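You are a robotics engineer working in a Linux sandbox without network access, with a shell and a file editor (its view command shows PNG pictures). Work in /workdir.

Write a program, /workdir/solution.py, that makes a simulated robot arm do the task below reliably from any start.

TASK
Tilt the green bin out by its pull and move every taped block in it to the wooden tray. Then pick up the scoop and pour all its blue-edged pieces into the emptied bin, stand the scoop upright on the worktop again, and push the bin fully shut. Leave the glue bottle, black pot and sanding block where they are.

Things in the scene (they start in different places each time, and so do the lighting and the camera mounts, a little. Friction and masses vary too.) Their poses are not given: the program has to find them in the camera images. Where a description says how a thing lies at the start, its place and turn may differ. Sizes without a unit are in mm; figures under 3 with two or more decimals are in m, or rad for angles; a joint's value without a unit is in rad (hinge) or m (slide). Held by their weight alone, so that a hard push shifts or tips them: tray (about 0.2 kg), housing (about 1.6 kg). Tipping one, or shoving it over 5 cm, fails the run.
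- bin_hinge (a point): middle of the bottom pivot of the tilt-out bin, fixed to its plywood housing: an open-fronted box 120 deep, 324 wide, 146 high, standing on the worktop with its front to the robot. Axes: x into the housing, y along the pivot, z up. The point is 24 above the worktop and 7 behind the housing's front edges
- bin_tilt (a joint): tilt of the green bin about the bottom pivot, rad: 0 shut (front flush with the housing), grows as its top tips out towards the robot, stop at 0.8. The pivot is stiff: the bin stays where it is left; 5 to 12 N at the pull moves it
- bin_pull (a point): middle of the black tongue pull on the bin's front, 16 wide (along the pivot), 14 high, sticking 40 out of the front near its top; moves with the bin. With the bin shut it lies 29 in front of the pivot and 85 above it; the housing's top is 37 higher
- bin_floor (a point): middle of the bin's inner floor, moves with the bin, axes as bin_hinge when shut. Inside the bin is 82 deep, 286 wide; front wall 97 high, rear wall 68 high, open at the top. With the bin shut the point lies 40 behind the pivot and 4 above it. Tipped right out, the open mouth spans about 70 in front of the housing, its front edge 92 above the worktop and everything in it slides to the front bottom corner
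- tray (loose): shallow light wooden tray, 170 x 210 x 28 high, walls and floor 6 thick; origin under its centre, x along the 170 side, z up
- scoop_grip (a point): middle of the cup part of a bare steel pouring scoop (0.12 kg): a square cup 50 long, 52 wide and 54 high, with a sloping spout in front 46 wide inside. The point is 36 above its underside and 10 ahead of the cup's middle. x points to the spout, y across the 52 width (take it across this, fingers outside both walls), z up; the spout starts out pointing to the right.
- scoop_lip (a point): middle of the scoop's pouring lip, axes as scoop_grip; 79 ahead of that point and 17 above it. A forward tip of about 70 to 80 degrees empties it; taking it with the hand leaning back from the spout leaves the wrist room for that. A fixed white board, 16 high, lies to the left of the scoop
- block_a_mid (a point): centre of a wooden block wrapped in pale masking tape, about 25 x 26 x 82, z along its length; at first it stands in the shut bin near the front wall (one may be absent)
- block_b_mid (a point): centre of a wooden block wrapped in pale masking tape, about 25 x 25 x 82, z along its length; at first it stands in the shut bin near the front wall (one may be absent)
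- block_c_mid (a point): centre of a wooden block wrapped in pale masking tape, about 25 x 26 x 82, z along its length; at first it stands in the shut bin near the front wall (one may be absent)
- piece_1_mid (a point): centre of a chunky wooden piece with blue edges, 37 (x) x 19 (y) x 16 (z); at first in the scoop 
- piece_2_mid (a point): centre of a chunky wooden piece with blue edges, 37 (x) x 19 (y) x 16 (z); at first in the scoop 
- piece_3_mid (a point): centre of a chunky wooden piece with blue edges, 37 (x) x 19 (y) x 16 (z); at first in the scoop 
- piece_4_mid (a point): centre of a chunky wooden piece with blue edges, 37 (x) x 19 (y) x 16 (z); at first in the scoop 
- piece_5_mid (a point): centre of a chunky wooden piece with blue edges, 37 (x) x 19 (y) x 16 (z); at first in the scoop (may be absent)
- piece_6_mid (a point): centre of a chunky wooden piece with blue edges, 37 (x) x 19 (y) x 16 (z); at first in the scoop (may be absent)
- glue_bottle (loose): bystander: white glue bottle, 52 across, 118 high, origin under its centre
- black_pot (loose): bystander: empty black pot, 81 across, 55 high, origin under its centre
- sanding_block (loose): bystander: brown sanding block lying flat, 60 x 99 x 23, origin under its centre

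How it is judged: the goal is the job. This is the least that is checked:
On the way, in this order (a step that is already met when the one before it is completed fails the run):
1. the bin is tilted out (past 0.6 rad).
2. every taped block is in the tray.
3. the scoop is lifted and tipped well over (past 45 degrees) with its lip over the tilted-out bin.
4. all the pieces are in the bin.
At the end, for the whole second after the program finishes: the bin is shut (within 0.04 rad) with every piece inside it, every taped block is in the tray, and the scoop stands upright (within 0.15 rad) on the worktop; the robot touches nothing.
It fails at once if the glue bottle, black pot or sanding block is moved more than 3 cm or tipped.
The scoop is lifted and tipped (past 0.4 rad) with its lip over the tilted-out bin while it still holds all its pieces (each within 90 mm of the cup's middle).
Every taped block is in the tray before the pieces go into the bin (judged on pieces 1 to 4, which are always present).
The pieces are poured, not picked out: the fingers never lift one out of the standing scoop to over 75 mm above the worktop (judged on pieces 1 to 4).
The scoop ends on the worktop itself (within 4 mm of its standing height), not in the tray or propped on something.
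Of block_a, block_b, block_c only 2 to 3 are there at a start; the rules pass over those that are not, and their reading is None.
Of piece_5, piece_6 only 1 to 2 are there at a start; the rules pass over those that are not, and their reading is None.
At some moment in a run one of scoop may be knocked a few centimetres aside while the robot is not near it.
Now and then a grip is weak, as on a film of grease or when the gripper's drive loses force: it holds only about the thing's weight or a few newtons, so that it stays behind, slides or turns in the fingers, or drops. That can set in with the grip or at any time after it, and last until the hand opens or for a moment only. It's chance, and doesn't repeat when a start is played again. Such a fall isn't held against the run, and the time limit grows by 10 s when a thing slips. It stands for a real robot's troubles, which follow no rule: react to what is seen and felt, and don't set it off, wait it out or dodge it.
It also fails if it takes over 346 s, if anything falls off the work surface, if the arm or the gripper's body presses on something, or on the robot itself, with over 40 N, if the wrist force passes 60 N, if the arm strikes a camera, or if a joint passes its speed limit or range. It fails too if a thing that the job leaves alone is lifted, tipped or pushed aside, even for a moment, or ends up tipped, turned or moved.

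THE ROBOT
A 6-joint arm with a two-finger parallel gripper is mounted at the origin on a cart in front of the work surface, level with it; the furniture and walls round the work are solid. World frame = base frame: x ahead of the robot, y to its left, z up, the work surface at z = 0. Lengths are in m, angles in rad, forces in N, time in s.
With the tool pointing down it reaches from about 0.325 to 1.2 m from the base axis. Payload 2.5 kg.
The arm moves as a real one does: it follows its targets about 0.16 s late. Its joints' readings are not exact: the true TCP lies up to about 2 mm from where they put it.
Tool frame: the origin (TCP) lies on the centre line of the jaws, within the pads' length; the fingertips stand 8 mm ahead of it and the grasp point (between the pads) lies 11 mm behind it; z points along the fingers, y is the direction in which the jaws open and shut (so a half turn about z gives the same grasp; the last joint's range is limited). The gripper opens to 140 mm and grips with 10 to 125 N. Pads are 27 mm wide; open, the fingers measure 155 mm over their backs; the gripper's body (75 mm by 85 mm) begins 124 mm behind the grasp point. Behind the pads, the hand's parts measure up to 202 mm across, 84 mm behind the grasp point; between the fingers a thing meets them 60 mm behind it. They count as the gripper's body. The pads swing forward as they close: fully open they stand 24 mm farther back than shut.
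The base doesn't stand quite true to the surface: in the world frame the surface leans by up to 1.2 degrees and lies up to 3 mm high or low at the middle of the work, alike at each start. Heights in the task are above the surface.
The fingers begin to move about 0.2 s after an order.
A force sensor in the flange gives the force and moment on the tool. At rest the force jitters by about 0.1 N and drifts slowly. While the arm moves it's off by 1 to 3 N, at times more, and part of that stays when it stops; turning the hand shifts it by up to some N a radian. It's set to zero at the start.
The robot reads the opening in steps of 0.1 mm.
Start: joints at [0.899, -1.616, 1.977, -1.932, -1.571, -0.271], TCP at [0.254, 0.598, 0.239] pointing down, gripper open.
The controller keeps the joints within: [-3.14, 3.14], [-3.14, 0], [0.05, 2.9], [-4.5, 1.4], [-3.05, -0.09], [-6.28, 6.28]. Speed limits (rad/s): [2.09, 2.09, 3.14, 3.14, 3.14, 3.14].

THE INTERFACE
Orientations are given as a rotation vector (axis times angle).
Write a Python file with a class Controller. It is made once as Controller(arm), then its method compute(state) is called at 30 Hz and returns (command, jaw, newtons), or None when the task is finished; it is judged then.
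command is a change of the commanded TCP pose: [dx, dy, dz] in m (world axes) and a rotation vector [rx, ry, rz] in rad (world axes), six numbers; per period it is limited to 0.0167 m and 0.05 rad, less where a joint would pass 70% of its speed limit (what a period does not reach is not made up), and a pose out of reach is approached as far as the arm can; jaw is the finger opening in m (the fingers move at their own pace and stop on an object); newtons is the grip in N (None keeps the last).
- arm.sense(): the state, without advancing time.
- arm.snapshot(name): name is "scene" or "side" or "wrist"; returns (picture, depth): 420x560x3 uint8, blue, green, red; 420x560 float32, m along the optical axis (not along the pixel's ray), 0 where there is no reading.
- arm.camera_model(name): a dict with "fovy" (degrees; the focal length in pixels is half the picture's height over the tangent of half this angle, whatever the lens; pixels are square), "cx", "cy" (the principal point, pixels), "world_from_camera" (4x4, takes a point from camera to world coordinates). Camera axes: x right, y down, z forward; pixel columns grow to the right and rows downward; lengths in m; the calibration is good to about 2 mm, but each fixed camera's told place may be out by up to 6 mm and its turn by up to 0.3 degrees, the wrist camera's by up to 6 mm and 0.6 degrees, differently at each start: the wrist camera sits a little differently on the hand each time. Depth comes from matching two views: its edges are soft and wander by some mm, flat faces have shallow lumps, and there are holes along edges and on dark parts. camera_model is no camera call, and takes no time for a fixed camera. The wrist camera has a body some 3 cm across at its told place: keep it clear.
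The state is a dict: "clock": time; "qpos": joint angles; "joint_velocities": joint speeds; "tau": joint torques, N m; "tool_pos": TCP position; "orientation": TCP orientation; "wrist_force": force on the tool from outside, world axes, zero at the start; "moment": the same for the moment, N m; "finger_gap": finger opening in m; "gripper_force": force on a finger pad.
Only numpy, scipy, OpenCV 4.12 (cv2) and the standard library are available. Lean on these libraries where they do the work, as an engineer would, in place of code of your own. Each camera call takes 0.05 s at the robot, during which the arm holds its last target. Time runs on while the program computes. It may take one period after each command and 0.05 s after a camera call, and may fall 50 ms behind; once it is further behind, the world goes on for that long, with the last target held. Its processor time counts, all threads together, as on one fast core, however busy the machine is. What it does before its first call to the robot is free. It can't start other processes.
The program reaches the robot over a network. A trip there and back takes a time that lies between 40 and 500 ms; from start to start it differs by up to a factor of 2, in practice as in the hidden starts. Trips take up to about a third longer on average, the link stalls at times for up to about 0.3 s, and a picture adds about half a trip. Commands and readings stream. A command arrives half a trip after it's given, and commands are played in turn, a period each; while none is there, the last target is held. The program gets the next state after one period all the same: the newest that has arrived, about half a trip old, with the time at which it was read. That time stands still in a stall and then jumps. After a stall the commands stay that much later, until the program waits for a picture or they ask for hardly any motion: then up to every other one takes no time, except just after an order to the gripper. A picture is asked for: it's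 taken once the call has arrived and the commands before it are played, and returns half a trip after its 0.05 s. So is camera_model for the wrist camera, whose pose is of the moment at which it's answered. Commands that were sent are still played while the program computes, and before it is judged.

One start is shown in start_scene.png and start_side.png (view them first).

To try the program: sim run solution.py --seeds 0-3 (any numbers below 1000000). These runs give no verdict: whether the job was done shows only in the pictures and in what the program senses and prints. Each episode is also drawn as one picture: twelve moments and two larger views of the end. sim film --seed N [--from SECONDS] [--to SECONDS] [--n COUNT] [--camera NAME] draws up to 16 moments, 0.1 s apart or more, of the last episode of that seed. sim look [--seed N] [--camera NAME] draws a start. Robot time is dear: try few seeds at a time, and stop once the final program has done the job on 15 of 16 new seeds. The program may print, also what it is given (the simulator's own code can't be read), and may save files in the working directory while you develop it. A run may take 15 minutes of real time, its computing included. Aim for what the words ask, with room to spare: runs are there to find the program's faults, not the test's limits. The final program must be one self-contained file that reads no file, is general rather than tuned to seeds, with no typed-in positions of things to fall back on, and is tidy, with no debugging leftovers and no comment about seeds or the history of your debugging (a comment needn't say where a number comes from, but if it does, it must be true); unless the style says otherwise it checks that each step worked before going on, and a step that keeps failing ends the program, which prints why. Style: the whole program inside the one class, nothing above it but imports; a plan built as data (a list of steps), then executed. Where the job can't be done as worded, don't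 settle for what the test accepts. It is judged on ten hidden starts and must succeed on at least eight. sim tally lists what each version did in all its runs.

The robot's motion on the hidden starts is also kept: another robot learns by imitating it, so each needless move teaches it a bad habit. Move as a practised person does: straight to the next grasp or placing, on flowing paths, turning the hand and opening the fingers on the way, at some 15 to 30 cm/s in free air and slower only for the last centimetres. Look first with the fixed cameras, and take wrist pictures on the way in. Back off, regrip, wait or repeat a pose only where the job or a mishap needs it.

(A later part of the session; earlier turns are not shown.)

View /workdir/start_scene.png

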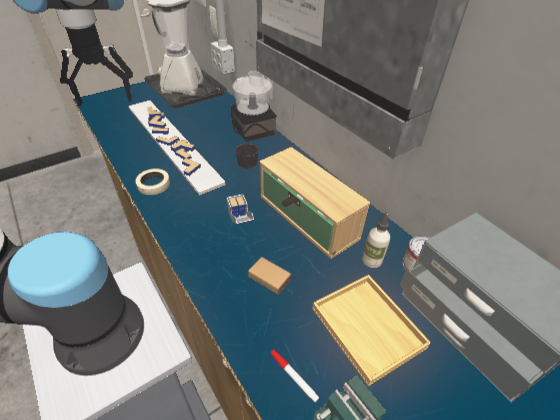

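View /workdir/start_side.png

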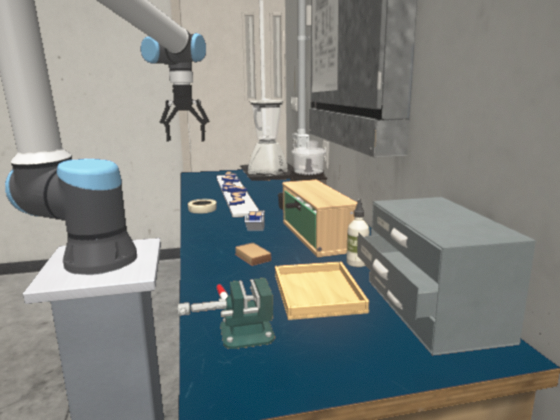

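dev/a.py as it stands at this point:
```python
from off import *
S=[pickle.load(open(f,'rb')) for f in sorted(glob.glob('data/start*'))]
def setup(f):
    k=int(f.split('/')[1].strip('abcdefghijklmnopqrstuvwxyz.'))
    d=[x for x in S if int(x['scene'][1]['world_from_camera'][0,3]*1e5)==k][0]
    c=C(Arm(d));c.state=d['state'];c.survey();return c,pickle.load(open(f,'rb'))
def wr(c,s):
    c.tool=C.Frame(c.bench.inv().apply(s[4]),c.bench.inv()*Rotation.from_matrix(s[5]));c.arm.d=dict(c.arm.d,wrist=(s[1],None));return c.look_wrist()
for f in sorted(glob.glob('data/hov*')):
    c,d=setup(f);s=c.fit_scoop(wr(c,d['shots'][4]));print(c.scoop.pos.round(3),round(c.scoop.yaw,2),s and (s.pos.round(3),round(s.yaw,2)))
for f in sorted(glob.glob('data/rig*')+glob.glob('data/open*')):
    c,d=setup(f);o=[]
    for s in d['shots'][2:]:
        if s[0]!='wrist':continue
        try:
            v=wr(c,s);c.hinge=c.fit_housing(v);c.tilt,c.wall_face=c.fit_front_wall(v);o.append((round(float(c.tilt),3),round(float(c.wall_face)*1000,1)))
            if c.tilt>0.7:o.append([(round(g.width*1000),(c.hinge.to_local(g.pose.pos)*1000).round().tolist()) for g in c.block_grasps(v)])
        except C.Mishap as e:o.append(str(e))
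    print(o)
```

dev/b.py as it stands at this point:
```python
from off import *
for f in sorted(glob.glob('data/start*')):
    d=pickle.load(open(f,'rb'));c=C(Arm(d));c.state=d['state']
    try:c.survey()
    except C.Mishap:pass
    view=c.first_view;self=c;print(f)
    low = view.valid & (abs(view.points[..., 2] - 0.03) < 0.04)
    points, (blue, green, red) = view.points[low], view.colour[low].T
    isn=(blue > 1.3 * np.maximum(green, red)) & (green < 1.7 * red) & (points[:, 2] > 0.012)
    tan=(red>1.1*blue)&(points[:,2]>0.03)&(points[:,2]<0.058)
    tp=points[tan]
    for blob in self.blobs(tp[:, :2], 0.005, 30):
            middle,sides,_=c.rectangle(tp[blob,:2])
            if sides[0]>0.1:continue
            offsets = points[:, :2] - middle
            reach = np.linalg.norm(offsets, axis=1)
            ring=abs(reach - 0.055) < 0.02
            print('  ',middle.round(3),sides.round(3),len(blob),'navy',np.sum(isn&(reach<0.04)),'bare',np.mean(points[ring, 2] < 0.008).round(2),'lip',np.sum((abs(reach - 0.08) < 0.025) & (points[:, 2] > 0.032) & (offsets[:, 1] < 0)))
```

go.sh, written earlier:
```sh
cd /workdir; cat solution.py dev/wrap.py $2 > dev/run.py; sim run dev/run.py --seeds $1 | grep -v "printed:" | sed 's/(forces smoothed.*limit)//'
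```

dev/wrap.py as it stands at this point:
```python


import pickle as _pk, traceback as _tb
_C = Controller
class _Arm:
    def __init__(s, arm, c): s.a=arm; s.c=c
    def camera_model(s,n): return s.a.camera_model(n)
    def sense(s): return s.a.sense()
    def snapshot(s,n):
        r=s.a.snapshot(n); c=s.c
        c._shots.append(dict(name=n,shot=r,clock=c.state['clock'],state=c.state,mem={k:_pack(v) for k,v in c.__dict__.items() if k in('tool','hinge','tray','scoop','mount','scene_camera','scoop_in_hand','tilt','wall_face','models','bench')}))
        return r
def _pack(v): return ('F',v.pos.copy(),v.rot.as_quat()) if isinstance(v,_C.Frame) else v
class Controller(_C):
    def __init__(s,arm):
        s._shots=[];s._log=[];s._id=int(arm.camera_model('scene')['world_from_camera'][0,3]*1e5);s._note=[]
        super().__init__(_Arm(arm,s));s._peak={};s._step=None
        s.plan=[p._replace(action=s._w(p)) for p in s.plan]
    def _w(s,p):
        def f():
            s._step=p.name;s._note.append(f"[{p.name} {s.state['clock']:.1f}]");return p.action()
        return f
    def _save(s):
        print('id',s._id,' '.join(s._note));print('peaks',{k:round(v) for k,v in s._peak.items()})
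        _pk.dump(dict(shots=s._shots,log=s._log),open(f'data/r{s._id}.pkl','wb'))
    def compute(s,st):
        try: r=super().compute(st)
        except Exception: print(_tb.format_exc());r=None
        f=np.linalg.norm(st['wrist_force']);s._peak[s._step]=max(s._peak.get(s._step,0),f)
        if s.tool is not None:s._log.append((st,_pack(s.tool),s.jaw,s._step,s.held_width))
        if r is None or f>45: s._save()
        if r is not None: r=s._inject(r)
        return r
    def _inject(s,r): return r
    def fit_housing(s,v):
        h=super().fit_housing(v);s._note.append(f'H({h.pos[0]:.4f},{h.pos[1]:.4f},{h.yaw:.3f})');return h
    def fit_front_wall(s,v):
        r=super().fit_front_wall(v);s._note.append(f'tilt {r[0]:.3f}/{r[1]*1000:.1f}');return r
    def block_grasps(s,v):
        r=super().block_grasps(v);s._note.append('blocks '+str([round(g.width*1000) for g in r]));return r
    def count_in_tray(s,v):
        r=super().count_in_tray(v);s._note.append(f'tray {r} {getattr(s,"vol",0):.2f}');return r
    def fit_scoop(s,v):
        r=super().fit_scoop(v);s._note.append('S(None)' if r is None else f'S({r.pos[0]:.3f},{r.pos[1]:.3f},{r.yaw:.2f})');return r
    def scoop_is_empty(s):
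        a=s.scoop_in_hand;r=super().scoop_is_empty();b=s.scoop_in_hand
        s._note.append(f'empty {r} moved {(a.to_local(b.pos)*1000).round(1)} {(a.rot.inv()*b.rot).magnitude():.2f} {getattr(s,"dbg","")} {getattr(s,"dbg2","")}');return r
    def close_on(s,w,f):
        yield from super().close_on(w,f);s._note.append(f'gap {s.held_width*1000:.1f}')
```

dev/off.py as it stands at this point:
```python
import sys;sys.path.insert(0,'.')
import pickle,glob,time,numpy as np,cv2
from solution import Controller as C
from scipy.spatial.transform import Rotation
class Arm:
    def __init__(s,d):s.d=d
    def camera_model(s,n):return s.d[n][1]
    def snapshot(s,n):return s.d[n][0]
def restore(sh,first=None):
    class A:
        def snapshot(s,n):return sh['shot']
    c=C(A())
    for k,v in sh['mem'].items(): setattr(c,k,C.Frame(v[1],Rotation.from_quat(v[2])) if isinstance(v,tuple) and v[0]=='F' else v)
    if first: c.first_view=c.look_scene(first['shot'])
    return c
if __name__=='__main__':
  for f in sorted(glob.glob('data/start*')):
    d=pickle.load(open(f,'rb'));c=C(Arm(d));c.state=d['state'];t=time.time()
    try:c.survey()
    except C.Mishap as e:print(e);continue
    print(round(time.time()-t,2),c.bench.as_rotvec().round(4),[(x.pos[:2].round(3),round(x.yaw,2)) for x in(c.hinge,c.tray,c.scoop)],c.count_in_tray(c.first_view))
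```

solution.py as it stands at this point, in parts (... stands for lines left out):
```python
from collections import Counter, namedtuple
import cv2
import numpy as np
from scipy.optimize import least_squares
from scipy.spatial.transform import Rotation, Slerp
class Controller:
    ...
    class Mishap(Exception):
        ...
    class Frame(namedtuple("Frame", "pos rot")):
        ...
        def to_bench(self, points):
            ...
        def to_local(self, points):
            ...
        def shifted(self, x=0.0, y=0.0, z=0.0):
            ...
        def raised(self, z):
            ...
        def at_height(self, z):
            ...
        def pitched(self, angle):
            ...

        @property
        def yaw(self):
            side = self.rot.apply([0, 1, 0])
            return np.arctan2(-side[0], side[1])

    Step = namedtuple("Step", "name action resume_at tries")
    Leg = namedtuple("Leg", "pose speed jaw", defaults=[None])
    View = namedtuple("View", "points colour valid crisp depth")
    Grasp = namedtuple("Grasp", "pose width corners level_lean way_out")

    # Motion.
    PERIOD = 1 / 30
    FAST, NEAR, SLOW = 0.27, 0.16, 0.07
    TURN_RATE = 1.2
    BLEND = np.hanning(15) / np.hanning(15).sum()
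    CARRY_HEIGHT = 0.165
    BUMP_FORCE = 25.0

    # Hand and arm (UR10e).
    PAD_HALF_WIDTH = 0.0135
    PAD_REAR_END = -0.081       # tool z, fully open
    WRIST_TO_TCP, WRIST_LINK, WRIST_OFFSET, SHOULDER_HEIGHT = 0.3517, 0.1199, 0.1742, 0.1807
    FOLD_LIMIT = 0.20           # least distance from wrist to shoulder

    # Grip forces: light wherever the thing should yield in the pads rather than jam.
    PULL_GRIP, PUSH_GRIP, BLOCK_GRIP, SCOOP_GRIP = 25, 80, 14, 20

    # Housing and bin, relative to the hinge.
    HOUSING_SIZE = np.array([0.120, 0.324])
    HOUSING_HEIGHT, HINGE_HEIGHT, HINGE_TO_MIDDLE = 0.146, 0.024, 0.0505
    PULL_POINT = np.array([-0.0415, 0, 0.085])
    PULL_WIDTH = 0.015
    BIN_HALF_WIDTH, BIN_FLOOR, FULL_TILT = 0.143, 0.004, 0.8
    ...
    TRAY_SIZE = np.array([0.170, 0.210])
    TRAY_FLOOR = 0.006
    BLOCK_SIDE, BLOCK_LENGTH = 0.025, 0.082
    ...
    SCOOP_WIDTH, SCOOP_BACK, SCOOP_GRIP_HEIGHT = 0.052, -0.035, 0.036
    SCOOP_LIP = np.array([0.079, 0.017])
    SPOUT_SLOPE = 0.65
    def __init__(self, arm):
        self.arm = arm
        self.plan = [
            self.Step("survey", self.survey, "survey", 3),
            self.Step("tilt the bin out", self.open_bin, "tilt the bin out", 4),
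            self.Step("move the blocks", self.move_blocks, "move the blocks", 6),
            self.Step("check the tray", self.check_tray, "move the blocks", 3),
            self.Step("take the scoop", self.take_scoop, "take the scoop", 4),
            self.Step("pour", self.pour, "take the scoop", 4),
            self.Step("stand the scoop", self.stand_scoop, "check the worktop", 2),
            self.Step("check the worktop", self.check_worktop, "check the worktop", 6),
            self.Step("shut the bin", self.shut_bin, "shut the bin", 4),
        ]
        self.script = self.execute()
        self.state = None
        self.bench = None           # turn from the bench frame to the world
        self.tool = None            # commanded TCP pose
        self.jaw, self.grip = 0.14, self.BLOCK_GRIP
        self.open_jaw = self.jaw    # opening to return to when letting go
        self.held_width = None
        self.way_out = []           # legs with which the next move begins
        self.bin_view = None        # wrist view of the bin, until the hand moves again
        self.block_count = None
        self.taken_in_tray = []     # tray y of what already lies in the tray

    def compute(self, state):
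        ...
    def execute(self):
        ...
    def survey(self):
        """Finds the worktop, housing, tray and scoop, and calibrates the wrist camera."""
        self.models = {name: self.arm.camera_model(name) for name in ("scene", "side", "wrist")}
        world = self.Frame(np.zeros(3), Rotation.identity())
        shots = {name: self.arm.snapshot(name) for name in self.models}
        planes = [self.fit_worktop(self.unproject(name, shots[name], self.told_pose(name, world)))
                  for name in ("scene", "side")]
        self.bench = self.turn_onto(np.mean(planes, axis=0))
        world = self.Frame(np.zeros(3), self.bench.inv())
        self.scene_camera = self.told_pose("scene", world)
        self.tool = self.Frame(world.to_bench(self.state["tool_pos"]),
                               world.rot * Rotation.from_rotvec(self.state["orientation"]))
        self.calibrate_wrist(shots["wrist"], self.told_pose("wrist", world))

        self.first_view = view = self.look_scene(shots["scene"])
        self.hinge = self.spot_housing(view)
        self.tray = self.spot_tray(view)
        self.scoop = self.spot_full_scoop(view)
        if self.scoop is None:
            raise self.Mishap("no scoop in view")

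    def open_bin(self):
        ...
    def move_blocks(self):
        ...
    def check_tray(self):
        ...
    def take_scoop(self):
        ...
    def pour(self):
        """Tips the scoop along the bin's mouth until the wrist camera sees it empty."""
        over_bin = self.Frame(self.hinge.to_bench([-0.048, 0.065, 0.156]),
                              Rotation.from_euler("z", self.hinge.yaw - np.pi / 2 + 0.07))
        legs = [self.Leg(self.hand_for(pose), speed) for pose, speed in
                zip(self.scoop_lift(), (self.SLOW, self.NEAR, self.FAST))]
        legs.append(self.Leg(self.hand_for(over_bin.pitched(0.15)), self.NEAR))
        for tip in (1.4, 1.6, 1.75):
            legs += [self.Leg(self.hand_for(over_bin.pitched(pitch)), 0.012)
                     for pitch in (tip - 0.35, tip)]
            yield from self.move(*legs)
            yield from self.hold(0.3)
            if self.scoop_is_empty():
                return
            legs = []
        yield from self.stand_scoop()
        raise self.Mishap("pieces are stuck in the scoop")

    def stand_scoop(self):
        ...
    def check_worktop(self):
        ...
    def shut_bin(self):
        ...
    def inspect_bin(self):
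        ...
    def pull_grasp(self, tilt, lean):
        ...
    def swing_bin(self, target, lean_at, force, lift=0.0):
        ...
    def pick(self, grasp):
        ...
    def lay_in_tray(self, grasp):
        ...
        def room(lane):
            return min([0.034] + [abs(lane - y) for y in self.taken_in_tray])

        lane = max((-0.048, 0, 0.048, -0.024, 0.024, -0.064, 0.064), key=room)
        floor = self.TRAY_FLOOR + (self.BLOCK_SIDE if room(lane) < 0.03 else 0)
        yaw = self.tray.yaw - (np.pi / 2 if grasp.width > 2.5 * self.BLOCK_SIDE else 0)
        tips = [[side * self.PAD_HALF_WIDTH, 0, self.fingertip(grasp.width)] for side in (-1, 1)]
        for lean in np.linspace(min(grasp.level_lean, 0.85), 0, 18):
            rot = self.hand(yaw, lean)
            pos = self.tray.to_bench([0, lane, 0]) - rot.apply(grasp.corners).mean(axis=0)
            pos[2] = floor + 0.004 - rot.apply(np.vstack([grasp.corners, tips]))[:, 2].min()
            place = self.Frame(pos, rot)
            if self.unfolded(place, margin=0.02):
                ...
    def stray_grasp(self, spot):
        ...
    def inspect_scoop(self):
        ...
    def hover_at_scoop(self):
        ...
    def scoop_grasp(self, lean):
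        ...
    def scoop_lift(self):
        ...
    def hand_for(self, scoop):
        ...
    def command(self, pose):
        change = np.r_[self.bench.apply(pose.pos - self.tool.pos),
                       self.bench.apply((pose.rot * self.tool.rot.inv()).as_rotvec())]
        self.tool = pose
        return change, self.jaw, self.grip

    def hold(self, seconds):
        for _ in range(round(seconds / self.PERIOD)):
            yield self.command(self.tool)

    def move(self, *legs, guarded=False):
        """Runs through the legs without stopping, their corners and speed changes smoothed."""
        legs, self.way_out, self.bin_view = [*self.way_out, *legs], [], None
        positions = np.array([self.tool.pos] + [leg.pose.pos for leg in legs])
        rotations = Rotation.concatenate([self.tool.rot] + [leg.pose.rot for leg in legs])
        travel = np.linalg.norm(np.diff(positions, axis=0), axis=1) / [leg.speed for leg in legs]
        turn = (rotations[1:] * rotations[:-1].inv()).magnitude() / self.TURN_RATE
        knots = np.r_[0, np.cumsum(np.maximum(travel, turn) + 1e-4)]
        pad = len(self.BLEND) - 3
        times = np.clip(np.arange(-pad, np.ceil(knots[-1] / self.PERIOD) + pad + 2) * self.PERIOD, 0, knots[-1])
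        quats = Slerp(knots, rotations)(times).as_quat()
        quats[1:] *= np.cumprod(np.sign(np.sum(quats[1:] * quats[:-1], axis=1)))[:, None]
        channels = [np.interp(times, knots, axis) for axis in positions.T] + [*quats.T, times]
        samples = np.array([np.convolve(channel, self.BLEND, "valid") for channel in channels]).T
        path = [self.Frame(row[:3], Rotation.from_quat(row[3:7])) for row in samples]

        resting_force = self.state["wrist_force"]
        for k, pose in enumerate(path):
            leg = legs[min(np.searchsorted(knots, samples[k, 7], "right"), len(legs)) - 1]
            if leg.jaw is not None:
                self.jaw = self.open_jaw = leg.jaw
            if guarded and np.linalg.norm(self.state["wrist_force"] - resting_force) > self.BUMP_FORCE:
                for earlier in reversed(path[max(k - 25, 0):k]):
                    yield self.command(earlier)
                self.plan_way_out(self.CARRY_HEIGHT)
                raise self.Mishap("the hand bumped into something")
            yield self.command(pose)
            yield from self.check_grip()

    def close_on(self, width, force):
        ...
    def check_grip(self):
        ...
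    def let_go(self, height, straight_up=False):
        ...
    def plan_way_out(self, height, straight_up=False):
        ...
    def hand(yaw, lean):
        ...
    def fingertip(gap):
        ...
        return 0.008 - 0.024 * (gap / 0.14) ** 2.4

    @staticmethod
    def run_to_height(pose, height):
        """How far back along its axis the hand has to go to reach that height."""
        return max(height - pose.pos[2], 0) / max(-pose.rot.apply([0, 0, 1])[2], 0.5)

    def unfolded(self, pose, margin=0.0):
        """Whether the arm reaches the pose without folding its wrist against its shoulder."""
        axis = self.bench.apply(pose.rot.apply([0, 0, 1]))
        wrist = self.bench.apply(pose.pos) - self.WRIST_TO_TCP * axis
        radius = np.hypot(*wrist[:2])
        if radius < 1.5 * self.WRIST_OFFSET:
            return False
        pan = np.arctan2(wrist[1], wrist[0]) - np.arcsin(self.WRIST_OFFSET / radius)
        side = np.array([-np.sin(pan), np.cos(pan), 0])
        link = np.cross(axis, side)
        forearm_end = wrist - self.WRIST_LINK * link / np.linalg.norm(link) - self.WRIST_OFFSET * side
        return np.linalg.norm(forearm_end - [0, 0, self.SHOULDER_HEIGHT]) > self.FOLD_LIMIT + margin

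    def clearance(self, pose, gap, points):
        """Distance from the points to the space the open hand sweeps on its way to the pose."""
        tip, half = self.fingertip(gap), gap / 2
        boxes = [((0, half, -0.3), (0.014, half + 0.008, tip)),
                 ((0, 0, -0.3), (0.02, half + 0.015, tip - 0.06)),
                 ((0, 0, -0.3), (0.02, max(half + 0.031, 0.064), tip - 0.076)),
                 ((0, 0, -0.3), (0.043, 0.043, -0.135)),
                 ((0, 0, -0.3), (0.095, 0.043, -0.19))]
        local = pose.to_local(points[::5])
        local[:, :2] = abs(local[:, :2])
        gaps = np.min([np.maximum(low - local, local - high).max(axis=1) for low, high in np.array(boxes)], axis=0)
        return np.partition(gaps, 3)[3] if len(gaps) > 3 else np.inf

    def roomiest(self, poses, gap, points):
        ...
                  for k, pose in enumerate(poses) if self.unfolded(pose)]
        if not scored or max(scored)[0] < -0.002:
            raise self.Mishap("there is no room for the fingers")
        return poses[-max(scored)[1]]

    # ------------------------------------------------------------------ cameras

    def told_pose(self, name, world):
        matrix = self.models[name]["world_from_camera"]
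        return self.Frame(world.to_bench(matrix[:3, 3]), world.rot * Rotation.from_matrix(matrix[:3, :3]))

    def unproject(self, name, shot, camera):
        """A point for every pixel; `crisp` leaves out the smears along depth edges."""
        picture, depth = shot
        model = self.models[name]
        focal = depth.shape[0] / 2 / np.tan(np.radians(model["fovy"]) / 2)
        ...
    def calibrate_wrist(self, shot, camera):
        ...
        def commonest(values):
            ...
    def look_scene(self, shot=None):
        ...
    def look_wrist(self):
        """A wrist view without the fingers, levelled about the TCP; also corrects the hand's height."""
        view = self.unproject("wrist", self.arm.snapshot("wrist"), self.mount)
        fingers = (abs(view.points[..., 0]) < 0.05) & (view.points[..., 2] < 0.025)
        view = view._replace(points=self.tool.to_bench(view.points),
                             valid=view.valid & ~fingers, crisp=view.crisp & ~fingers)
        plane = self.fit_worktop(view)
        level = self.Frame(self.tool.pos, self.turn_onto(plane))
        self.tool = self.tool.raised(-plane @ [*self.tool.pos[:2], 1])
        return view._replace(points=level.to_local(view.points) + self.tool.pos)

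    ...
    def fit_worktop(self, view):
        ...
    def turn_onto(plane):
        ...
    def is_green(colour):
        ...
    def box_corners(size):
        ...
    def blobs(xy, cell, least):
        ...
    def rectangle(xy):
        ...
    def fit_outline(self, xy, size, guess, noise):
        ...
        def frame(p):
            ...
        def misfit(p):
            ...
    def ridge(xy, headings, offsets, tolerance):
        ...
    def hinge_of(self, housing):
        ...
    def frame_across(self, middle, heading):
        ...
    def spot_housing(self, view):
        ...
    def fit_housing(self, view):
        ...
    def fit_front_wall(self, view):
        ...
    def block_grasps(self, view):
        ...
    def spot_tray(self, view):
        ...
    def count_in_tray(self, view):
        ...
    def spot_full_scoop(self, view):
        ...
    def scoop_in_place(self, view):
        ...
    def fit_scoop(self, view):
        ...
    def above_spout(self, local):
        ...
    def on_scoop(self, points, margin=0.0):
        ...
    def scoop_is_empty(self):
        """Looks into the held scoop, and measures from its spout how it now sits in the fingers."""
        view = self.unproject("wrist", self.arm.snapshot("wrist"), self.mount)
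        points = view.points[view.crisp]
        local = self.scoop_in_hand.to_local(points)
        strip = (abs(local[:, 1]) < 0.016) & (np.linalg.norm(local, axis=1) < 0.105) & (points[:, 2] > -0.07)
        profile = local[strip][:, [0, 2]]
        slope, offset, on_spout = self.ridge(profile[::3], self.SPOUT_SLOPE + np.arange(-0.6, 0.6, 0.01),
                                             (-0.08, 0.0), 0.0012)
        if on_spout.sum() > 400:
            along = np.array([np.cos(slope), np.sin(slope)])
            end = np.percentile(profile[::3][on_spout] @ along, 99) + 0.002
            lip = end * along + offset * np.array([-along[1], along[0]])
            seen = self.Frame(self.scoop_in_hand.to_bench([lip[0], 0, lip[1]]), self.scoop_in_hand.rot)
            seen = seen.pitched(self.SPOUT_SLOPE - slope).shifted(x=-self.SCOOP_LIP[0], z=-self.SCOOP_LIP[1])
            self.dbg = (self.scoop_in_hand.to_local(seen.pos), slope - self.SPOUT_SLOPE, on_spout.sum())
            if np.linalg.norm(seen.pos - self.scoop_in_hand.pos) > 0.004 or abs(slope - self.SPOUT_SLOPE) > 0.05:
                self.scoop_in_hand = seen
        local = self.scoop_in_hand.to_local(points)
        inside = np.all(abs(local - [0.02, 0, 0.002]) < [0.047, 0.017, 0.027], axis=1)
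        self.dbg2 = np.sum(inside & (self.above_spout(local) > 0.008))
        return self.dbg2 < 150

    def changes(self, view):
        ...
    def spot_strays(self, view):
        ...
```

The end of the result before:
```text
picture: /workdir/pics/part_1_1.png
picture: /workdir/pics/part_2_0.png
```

```bash
cd /workdir; cat > dev/a.py <<'E'
from off import *
for k in (9714,11332,9251):
    d=pickle.load(open(f'data/r{k}.pkl','rb'));print(k)
    for s in d['shots'][3:10]:
        B=s['mem']['bench'];t=s['mem']['tool'];print(' ',s['name'],round(s['clock'],1),((B.inv().apply(s['state']['tool_pos'])-t[1])*1000).round(1))
    lim=np.array([2.09,2.09,3.14,3.14,3.14,3.14])
    for l in d['log'][:1500:3]:
        v=abs(l[0]['joint_velocities'])/lim
        if v.max()>0.62:print('   ',round(l[0]['clock'],1),l[3],v.round(2))
E
python3 dev/a.py
```

View /workdir/pics/part_2_0.png

```text
9714
  wrist 4.0 [-4.9 15.1  0.8]
  wrist 9.2 [  2.9  -0.6 -14. ]
  scene 24.4 [ -5.8 -68.9   4.4]
  wrist 24.4 [ -5.8 -68.9   4.4]
  wrist 31.0 [ -5.7 -51.6  -0.6]
  wrist 33.8 [ -5.1 -51.3   0.3]
  wrist 39.8 [ -3.9 -43.   -1.6]
    22.5 check the tray [0.45 0.26 0.11 0.31 0.22 0.67]
    22.6 check the tray [0.6  0.04 0.07 0.37 0.32 0.68]
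    22.7 check the tray [0.67 0.12 0.03 0.37 0.37 0.64]
    22.8 check the tray [0.69 0.24 0.   0.32 0.4  0.58]
    22.9 check the tray [0.7  0.29 0.03 0.24 0.42 0.54]
    23.0 check the tray [0.7  0.31 0.06 0.16 0.42 0.54]
    23.1 check the tray [0.7  0.32 0.09 0.05 0.42 0.56]
    23.2 check the tray [0.7  0.32 0.12 0.07 0.42 0.61]
    23.3 check the tray [0.66 0.31 0.16 0.2  0.38 0.67]
    23.4 check the tray [0.57 0.28 0.18 0.32 0.3  0.69]
    23.5 check the tray [0.48 0.26 0.2  0.39 0.21 0.68]
    23.6 check the tray [0.38 0.25 0.22 0.43 0.12 0.65]
    35.1 stand the scoop [0.17 0.52 0.14 0.47 0.04 0.65]
    35.2 stand the scoop [0.25 0.45 0.11 0.49 0.1  0.68]
    35.4 stand the scoop [0.33 0.36 0.08 0.48 0.16 0.68]
    35.5 stand the scoop [0.42 0.24 0.04 0.45 0.24 0.67]
    35.5 stand the scoop [0.5  0.13 0.   0.39 0.3  0.64]
    41.4 check the worktop [0.49 0.16 0.01 0.16 0.23 0.65]
    41.5 check the worktop [0.49 0.21 0.04 0.11 0.24 0.65]
    41.6 check the worktop [0.46 0.25 0.06 0.05 0.24 0.65]
    41.7 check the worktop [0.42 0.27 0.09 0.01 0.22 0.63]
    44.8 check the worktop [0.34 0.25 0.14 0.16 0.12 0.63]
    44.9 check the worktop [0.39 0.24 0.12 0.12 0.15 0.64]
    45.0 check the worktop [0.43 0.21 0.09 0.07 0.18 0.65]
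    45.1 check the worktop [0.46 0.19 0.06 0.02 0.2  0.66]
    45.2 check the worktop [0.47 0.15 0.04 0.03 0.2  0.66]
    45.3 check the worktop [0.47 0.09 0.   0.08 0.2  0.66]
    45.4 check the worktop [0.45 0.03 0.03 0.12 0.18 0.65]
    45.5 check the worktop [0.42 0.03 0.05 0.14 0.15 0.63]
11332
  wrist 4.5 [-8.5 19.7  1. ]
  wrist 9.8 [  3.9  -0.3 -22.9]
  scene 25.1 [  3.5 -41.1   5.3]
  wrist 25.1 [  3.5 -41.1   5.3]
  wrist 31.8 [  0.7 -15.5   0.7]
  wrist 37.3 [-3.5 -2.5 -3.3]
  scene 37.3 [-3.5 -2.5 -2. ]
    23.8 check the tray [0.62 0.03 0.05 0.21 0.35 0.61]
    23.9 check the tray [0.68 0.1  0.01 0.19 0.38 0.59]
    24.0 check the tray [0.7  0.18 0.02 0.15 0.39 0.57]
    24.1 check the tray [0.7  0.23 0.04 0.08 0.39 0.57]
    24.2 check the tray [0.7  0.26 0.07 0.   0.38 0.59]
    24.3 check the tray [0.69 0.27 0.1  0.1  0.36 0.63]
    24.4 check the tray [0.63 0.27 0.13 0.19 0.31 0.64]
    24.5 check the tray [0.54 0.26 0.15 0.27 0.23 0.64]
9251
  wrist 3.6 [-3.   6.9  0.3]
  wrist 8.7 [ 2.  -0.3 -9.4]
  scene 30.5 [ -0.1 -15.7   0.3]
  wrist 30.5 [ -0.1 -15.7   0.3]
  wrist 36.5 [-0.4 -1.1 -3.5]
  wrist 42.1 [-0.1  3.7 -4.8]
  scene 42.1 [-0.1  3.7 -3.2]
    28.9 check the tray [0.64 0.06 0.02 0.16 0.34 0.64]
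    29.0 check the tray [0.68 0.15 0.02 0.12 0.36 0.65]
    29.1 check the tray [0.69 0.21 0.05 0.05 0.37 0.66]
    29.2 check the tray [0.67 0.24 0.08 0.04 0.35 0.66]
    29.3 check the tray [0.61 0.26 0.11 0.12 0.3  0.66]
    29.4 check the tray [0.54 0.26 0.13 0.2  0.24 0.65]
    29.5 check the tray [0.46 0.26 0.15 0.25 0.18 0.64]
    48.3 shut the bin [0.03 0.08 0.29 0.63 0.04 0.  ]
    48.4 shut the bin [0.03 0.26 0.25 0.67 0.03 0.  ]
```

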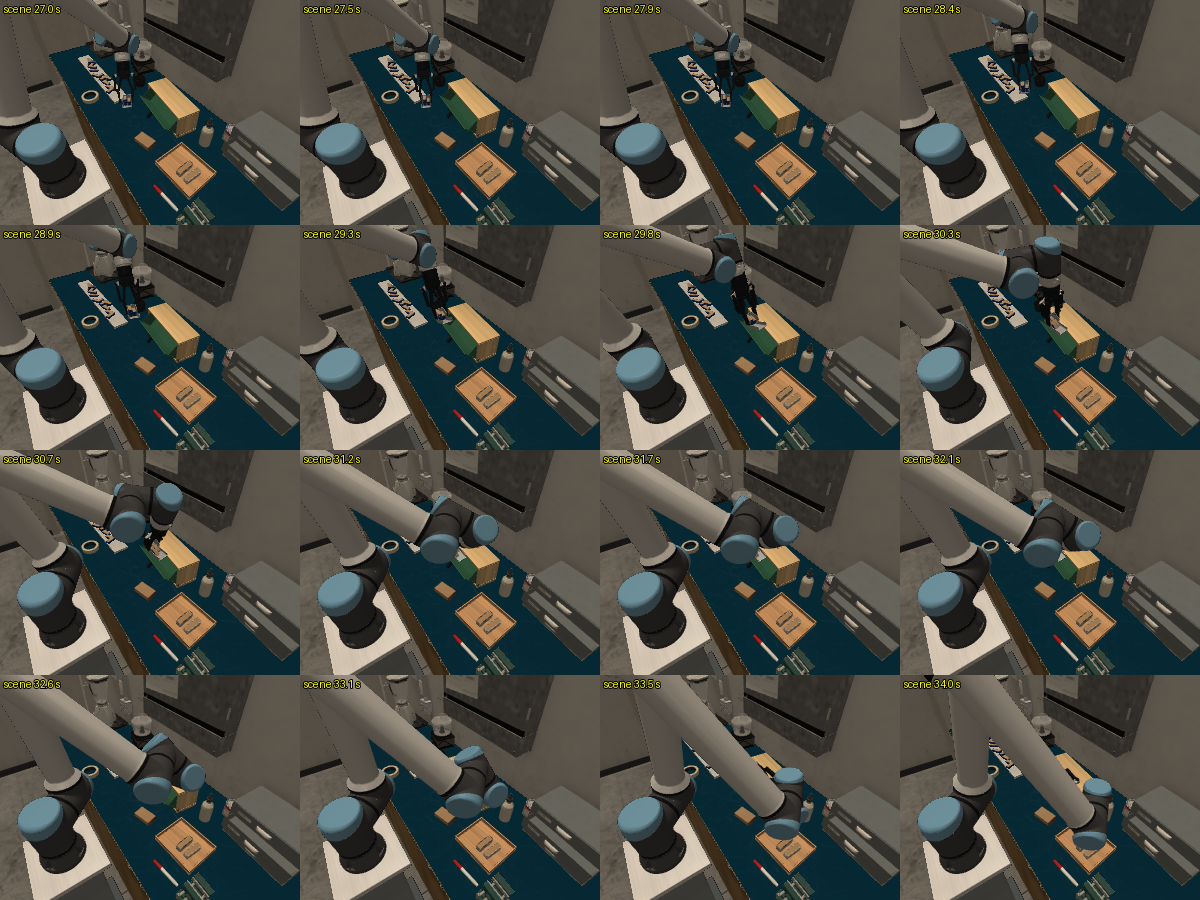

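```bash
cd /workdir; python3 - <<'E'
s=open('solution.py').read()
def rep(a,b):
    global s
    assert s.count(a)==1,a
    s=s.replace(a,b)
rep('Leg = namedtuple("Leg", "pose speed jaw", defaults=[None])','Leg = namedtuple("Leg", "pose speed jaw turn_rate", defaults=[None, 1.2])')
rep("    TURN_RATE = 1.2\n","    JOINT_RATES = 0.55 * np.array([2.09, 2.09, 3.14, 3.14, 3.14, 3.14])\n")
rep('''    FOLD_LIMIT = 0.20           # least distance from wrist to shoulder
''','''    UPPER_ARM, FOREARM = 0.6127, 0.5716
    ELBOW_LIMIT = 2.805         # folded further, the wrist comes close to the shoulder
''')
rep("        self.bench = None           # turn from the bench frame to the world\n","        self.world = None           # the world frame's pose\n")
rep('''        world = self.Frame(np.zeros(3), Rotation.identity())
''','''        self.world = self.Frame(np.zeros(3), Rotation.identity())
''')
rep("self.told_pose(name, world)))","self.told_pose(name)))")
a=s.index("        self.bench = self.turn_onto");b=s.index("        self.first_view = view")
s=s[:a]+'''        self.world = self.Frame(np.zeros(3), self.turn_onto(np.mean(planes, axis=0)).inv())
        self.scene_camera = self.told_pose("scene")
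        self.tool = self.read_pose(self.state)
        self.calibrate_wrist(shots["wrist"], self.told_pose("wrist"))

'''+s[b:]
rep('''    def told_pose(self, name, world):
        matrix = self.models[name]["world_from_camera"]
        return self.Frame(world.to_bench(matrix[:3, 3]), world.rot * Rotation.from_matrix(matrix[:3, :3]))
''','''    def read_pose(self, state):
        return self.Frame(self.world.to_bench(state["tool_pos"]),
                          self.world.rot * Rotation.from_rotvec(state["orientation"]))

    def told_pose(self, name):
        matrix = self.models[name]["world_from_camera"]
        return self.Frame(self.world.to_bench(matrix[:3, 3]), self.world.rot * Rotation.from_matrix(matrix[:3, :3]))
''')
rep('''        change = np.r_[self.bench.apply(pose.pos - self.tool.pos),
                       self.bench.apply((pose.rot * self.tool.rot.inv()).as_rotvec())]
        self.tool = pose
        return change, self.jaw, self.grip
''','''        change = [pose.pos - self.tool.pos, (pose.rot * self.tool.rot.inv()).as_rotvec()]
        self.tool = pose
        return self.world.rot.apply(change, inverse=True).ravel(), self.jaw, self.grip
''')
a=s.index("    def move(self");b=s.index("            if leg.jaw is not None")
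s=s[:a]+'''    def trajectory(self, legs):
        """One (pose, leg) per period through the legs, with corners and speed changes smoothed."""
        stops = np.arange(len(legs) + 1)
        positions = np.array([self.tool.pos] + [leg.pose.pos for leg in legs])
        rotations = Slerp(stops, Rotation.concatenate([self.tool.rot] + [leg.pose.rot for leg in legs]))

        def poses_at(progress):
            return np.column_stack([np.interp(progress, stops, axis) for axis in positions.T]), rotations(progress)

        pieces = 12
        progress = np.linspace(0, len(legs), pieces * len(legs) + 1)
        pos, rot = poses_at(progress)
        speeds, turn_rates = np.repeat([(leg.speed, leg.turn_rate) for leg in legs], pieces, axis=0).T
        joint_moves = abs(np.diff(np.unwrap(self.joint_angles(pos, rot), axis=0), axis=0))
        durations = np.max([np.linalg.norm(np.diff(pos, axis=0), axis=1) / speeds,
                            (rot[1:] * rot[:-1].inv()).magnitude() / turn_rates,
                            (joint_moves / self.JOINT_RATES).max(axis=1)], axis=0)
        knots = np.r_[0, np.cumsum(durations + 1e-6)]

        pad = len(self.BLEND) - 3
        ticks = np.arange(-pad, np.ceil(knots[-1] / self.PERIOD) + pad + 1)
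        progress = np.interp(ticks * self.PERIOD, knots, progress)
        pos, rot = poses_at(progress)
        quats = rot.as_quat()
        quats[1:] *= np.cumprod(np.sign(np.sum(quats[1:] * quats[:-1], axis=1)))[:, None]
        samples = np.array([np.convolve(column, self.BLEND, "valid") for column in np.c_[pos, quats, progress].T]).T
        return [(self.Frame(row[:3], Rotation.from_quat(row[3:7])), legs[min(int(row[7]), len(legs) - 1)])
                for row in samples]

    def move(self, *legs, guarded=False):
        """Runs through the legs without stopping. A guarded move backs off from a bump."""
        path = self.trajectory([*self.way_out, *legs])
        self.way_out, self.bin_view = [], None
        resting_force = self.state["wrist_force"]
        for k, (pose, leg) in enumerate(path):
'''+s[b:]
rep("for earlier in reversed(","for earlier, _ in reversed(")
a=s.index("    def unfolded(");b=s.index("    def clearance(")
s=s[:a]+'''    def joint_angles(self, pos, rot):
        """The six joint angles for each TCP pose, up to signs and constant offsets (elbow: exact)."""
        across, _, axis = np.moveaxis((self.world.rot.inv() * rot).as_matrix().reshape(-1, 3, 3), 2, 0)
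        wrist = self.world.to_local(pos) - self.WRIST_TO_TCP * axis
        radius = np.maximum(np.hypot(wrist[:, 0], wrist[:, 1]), self.WRIST_OFFSET)
        pan = np.arctan2(wrist[:, 1], wrist[:, 0]) - np.arcsin(self.WRIST_OFFSET / radius)
        ahead, side = np.c_[np.cos(pan), np.sin(pan), 0 * pan], np.c_[-np.sin(pan), np.cos(pan), 0 * pan]
        link = np.cross(axis, side)
        link /= np.linalg.norm(link, axis=1, keepdims=True)
        forearm_end = wrist - self.WRIST_LINK * link
        out, up = np.vecdot(forearm_end, ahead), forearm_end[:, 2] - self.SHOULDER_HEIGHT
        upper, fore = self.UPPER_ARM, self.FOREARM
        elbow = np.arccos(np.clip((out ** 2 + up ** 2 - upper ** 2 - fore ** 2) / (2 * upper * fore), -1, 1))
        lift = np.arctan2(up, out) + np.arctan2(fore * np.sin(elbow), upper + fore * np.cos(elbow))
        pitch = np.arctan2(link[:, 2], np.vecdot(link, ahead)) - lift + elbow
        roll = np.arctan2(np.vecdot(np.cross(link, across), axis), np.vecdot(link, across))
        return np.c_[pan, lift, elbow, pitch, np.arccos(np.vecdot(axis, side)), roll]

    def unfolded(self, pose, margin=0.0):
        """Whether the arm reaches the pose without folding its wrist against its shoulder."""
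        return self.joint_angles(*pose)[0, 2] < self.ELBOW_LIMIT - margin

'''+s[b:]
rep("margin=0.02):","margin=0.04):")
rep('''        view = self.unproject("wrist", self.arm.snapshot("wrist"), self.mount)
        fingers =''','''        view = self.unproject("wrist", self.arm.snapshot("wrist"), self.mount)
        state = self.arm.sense()
        if abs(state["joint_velocities"]).max() < 0.005:        # at rest, so the reading is the target
            self.tool = self.read_pose(state)
        fingers =''')
rep('''        self.tool = self.tool.raised(-plane @ [*self.tool.pos[:2], 1])
''','''        worktop = plane @ [*self.tool.pos[:2], 1]
        self.tool, self.world = self.tool.raised(-worktop), self.world.raised(-worktop)
''')
rep('''        legs.append(self.Leg(self.hand_for(over_bin.pitched(0.15)), self.NEAR))
        for tip in (1.4, 1.6, 1.75):
            legs += [self.Leg(self.hand_for(over_bin.pitched(pitch)), 0.012)
                     for pitch in (tip - 0.35, tip)]
            yield from self.move(*legs)
''','''        legs += [self.Leg(self.hand_for(over_bin.pitched(0.15)), self.NEAR),
                 self.Leg(self.hand_for(over_bin.pitched(0.6)), self.NEAR, turn_rate=1.0)]
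        for tip in (1.4, 1.6, 1.75):
            tipped = over_bin.shifted(x=-0.02).pitched(tip)     # drawn back a little, to spread the pile
            yield from self.move(*legs, self.Leg(self.hand_for(tipped), self.NEAR, turn_rate=0.7))
''')
open('solution.py','w').write(s)
w=open('dev/wrap.py').read()
w=w.replace("'bench')","'world')").replace('''{getattr(s,"dbg","")} {getattr(s,"dbg2","")}''','''{[np.round(x,4).tolist() for x in getattr(s,"dbg",[])]} {getattr(s,"dbg2","")}''')
w=w.replace("    def fit_housing(s,v):","""    def look_wrist(s):
        a=s.tool;v=super().look_wrist();s._note.append(f'dT{((s.tool.pos-a.pos)*1000).round(1)}');return v
    def fit_housing(s,v):""")
open('dev/wrap.py','w').write(w)
E
sed -i 's/c.bench.as_rotvec()/c.world.rot.as_rotvec()/' dev/off.py
cat > dev/b.py <<'E'
from off import *
d=pickle.load(open('data/r9251.pkl','rb'));c=C(None);c.world=C.Frame(np.zeros(3),Rotation.identity())
L=[l[0] for l in d['log'][::100]]
q=c.joint_angles(np.array([l['tool_pos'] for l in L]),Rotation.from_rotvec([l['orientation'] for l in L]));Q=np.array([l['qpos'] for l in L])
print((q*[1,-1,1,-1,-1,1]-Q).round(3))
E
python3 dev/b.py && bash dev/go.sh 0-3
```

```text
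[[-0.000e+00 -1.000e-03  1.000e-03  1.571e+00 -0.000e+00 -0.000e+00]
 [-0.000e+00 -1.000e-03  1.000e-03  1.571e+00  0.000e+00 -0.000e+00]
 [-0.000e+00 -2.000e-03 -0.000e+00  1.573e+00  0.000e+00 -0.000e+00]
 [-0.000e+00 -1.000e-03  0.000e+00  1.572e+00  0.000e+00 -0.000e+00]
 [ 1.000e-03 -1.000e-03 -0.000e+00  1.572e+00 -0.000e+00  1.000e-03]
 [-0.000e+00 -1.000e-03  0.000e+00  1.572e+00  0.000e+00 -0.000e+00]
 [ 0.000e+00 -1.000e-03 -0.000e+00  1.572e+00 -0.000e+00  0.000e+00]
 [-0.000e+00 -1.000e-03  0.000e+00  1.572e+00  0.000e+00 -0.000e+00]
 [ 0.000e+00 -2.000e-03 -0.000e+00  1.573e+00 -0.000e+00  0.000e+00]
 [-1.000e-03 -1.000e-03  1.000e-03  1.571e+00 -0.000e+00 -1.000e-03]
 [-1.000e-03 -1.000e-03  1.000e-03  1.571e+00 -0.000e+00 -1.000e-03]
 [-1.000e-03 -1.000e-03  1.000e-03  1.571e+00 -0.000e+00 -1.000e-03]
 [-0.000e+00 -1.000e-03  0.000e+00  1.572e+00  0.000e+00 -0.000e+00]
 [-1.000e-03 -1.000e-03  1.000e-03  1.571e+00  0.000e+00 -1.000e-03]
 [-0.000e+00 -2.000e-03 -0.000e+00  1.573e+00  0.000e+00 -0.000e+00]]
seed 0: ran (50.78 s, 0.51 s of it while the program computed)
  peaks : {'wrist_N': 18.03, 'joint_speed': 0.58}
    Done.
    id 9714 [survey 0.0] [tilt the bin out 0.0] dT[ 0.   0.  -2.2] H(0.5680,0.0499,-0.119) tilt -0.008/-5.8 gap 14.6 dT[ 0.   0.  -1.4] H(0.5668,0.0516,-0.112) tilt 0.792/0.3 [move the blocks 9.2] blocks [26, 23] gap 24.6 gap 24.8 [check the tray 21.0] tray 2 2.19 [take the scoop 24.8] dT[-0.   0.   3.3] S(0.463,0.264,-2.07) gap 51.5 [pour 27.9] empty True moved [0. 0. 0.] 0.00 [[0.0003, 0.0, -0.0007], 0.01, 2212] 0 [stand the scoop 31.8] [check the worktop 34.7] dT[ 0.   0.  -2.1] H(0.5675,0.0516,-0.103) tilt 0.792/0.2 dT[0.  0.  2.2] S(0.463,0.267,-2.07) [shut the bin 40.5] dT[ 0.   0.  -2.1] H(0.5678,0.0517,-0.104) tilt 0.796/0.2 gap 14.5 dT[ 0.   0.  -0.4] H(0.5682,0.0518,-0.111) tilt -0.000/-5.2
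    peaks {'tilt the bin out': 23, 'move the blocks': 16, 'check the tray': 24, 'take the scoop': 23, 'pour': 27, 'stand the scoop': 24, 'check the worktop': 23, 'shut the bin': 28}
seed 1: ran (50.78 s, 0.39 s of it while the program computed)
  peaks : {'wrist_N': 16.86, 'joint_speed': 0.57}
    Done.
    id 11332 [survey 0.0] [tilt the bin out 0.0] dT[-0.1  0.1 -2.4] H(0.6281,0.0374,0.107) tilt -0.012/-5.1 gap 14.5 dT[ 0.   0.  -1.5] H(0.6271,0.0383,0.114) tilt 0.796/0.9 [move the blocks 9.8] blocks [26, 27] gap 24.6 gap 24.6 [check the tray 22.1] tray 2 2.18 [take the scoop 25.2] dT[ 0.1 -0.1  2.7] S(0.427,0.151,-1.60) gap 51.6 [pour 28.3] empty True moved [-5.1  0.  -3.6] 0.01 [[-0.0051, 0.0, -0.0036], 0.01, 2172] 0 [stand the scoop 32.2] [check the worktop 35.1] dT[ 0.   0.  -1.5] H(0.6277,0.0381,0.124) tilt 0.788/0.7 dT[0.  0.  1.7] S(0.395,0.118,-1.57) [shut the bin 40.6] dT[ 0.   0.  -1.7] H(0.6277,0.0382,0.123) tilt 0.792/0.9 gap 14.5 dT[ 0.   0.  -0.2] H(0.6280,0.0381,0.118) tilt -0.020/-5.2
    peaks {'tilt the bin out': 22, 'move the blocks': 14, 'check the tray': 17, 'take the scoop': 18, 'pour': 20, 'stand the scoop': 19, 'check the worktop': 18, 'shut the bin': 19}
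seed 2: ran (54.54 s, 0.12 s of it while the program computed)
  peaks : {'wrist_N': 21.89, 'joint_speed': 0.56}
    Done.
    id 9251 [survey 0.0] [tilt the bin out 0.0] dT[0.  0.  1.5] H(0.6015,0.0858,-0.111) tilt -0.000/-6.3 gap 14.8 dT[ 0.   0.  -1.5] H(0.6007,0.0866,-0.106) tilt 0.796/-0.3 [move the blocks 8.5] blocks [27, 25, 26] gap 24.9 gap 25.0 gap 24.6 [check the tray 27.1] tray 3 3.28 [take the scoop 30.2] dT[ 0.  -0.   2.8] S(0.450,0.218,-2.00) gap 51.5 [pour 32.9] empty True moved [0. 0. 0.] 0.00 [[-0.0006, -0.0, 0.0001], 0.01, 2189] 0 [stand the scoop 36.7] [check the worktop 39.5] dT[ 0.   0.  -1.7] H(0.6018,0.0866,-0.094) tilt 0.800/-0.3 dT[0. 0. 2.] S(0.489,0.193,-1.95) [shut the bin 44.9] dT[ 0.   0.  -1.9] H(0.6012,0.0873,-0.094) tilt 0.800/0.2 gap 14.5 dT[ 0.   0.  -0.2] H(0.6028,0.0860,-0.103) tilt -0.000/-5.8
    peaks {'tilt the bin out': 28, 'move the blocks': 9, 'check the tray': 7, 'take the scoop': 6, 'pour': 7, 'stand the scoop': 7, 'check the worktop': 7, 'shut the bin': 12}
seed 3: ran (50.69 s, 0.28 s of it while the program computed)
  peaks : {'wrist_N': 19.99, 'joint_speed': 0.58}
    Done.
    id 10208 [survey 0.0] [tilt the bin out 0.0] dT[0.  0.  0.1] H(0.6145,-0.0445,0.001) tilt -0.000/-5.7 gap 14.5 dT[ 0.   0.  -2.3] H(0.6124,-0.0443,0.014) tilt 0.792/0.9 [move the blocks 9.5] blocks [27, 23] gap 25.1 gap 24.8 [check the tray 20.6] tray 2 2.05 [take the scoop 24.3] dT[0.  0.  1.6] S(0.417,0.242,-1.88) gap 51.5 [pour 27.3] empty True moved [0. 0. 0.] 0.00 [[-0.0015, 0.0, -0.0007], 0.0, 2234] 0 [stand the scoop 31.9] [check the worktop 34.8] dT[0.  0.  0.5] H(0.6138,-0.0442,0.022) tilt 0.784/0.2 dT[ 0.   0.  -0.4] S(0.371,0.243,-1.89) [shut the bin 40.7] dT[0.  0.  0.4] H(0.6139,-0.0444,0.022) tilt 0.788/0.2 gap 14.5 dT[ 0.   0.  -0.3] H(0.6147,-0.0453,0.019) tilt -0.000/-5.2
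    peaks {'tilt the bin out': 21, 'move the blocks': 7, 'check the tray': 6, 'take the scoop': 6, 'pour': 6, 'stand the scoop': 7, 'check the worktop': 6, 'shut the bin': 9}
seed 0 drawn, picture: /workdir/pics/film_35_0.png
seed 1 drawn, picture: /workdir/pics/film_35_1.png
seed 2 drawn, picture: /workdir/pics/film_35_2.png
seed 3 drawn, picture: /workdir/pics/film_35_3.png
4 run
```

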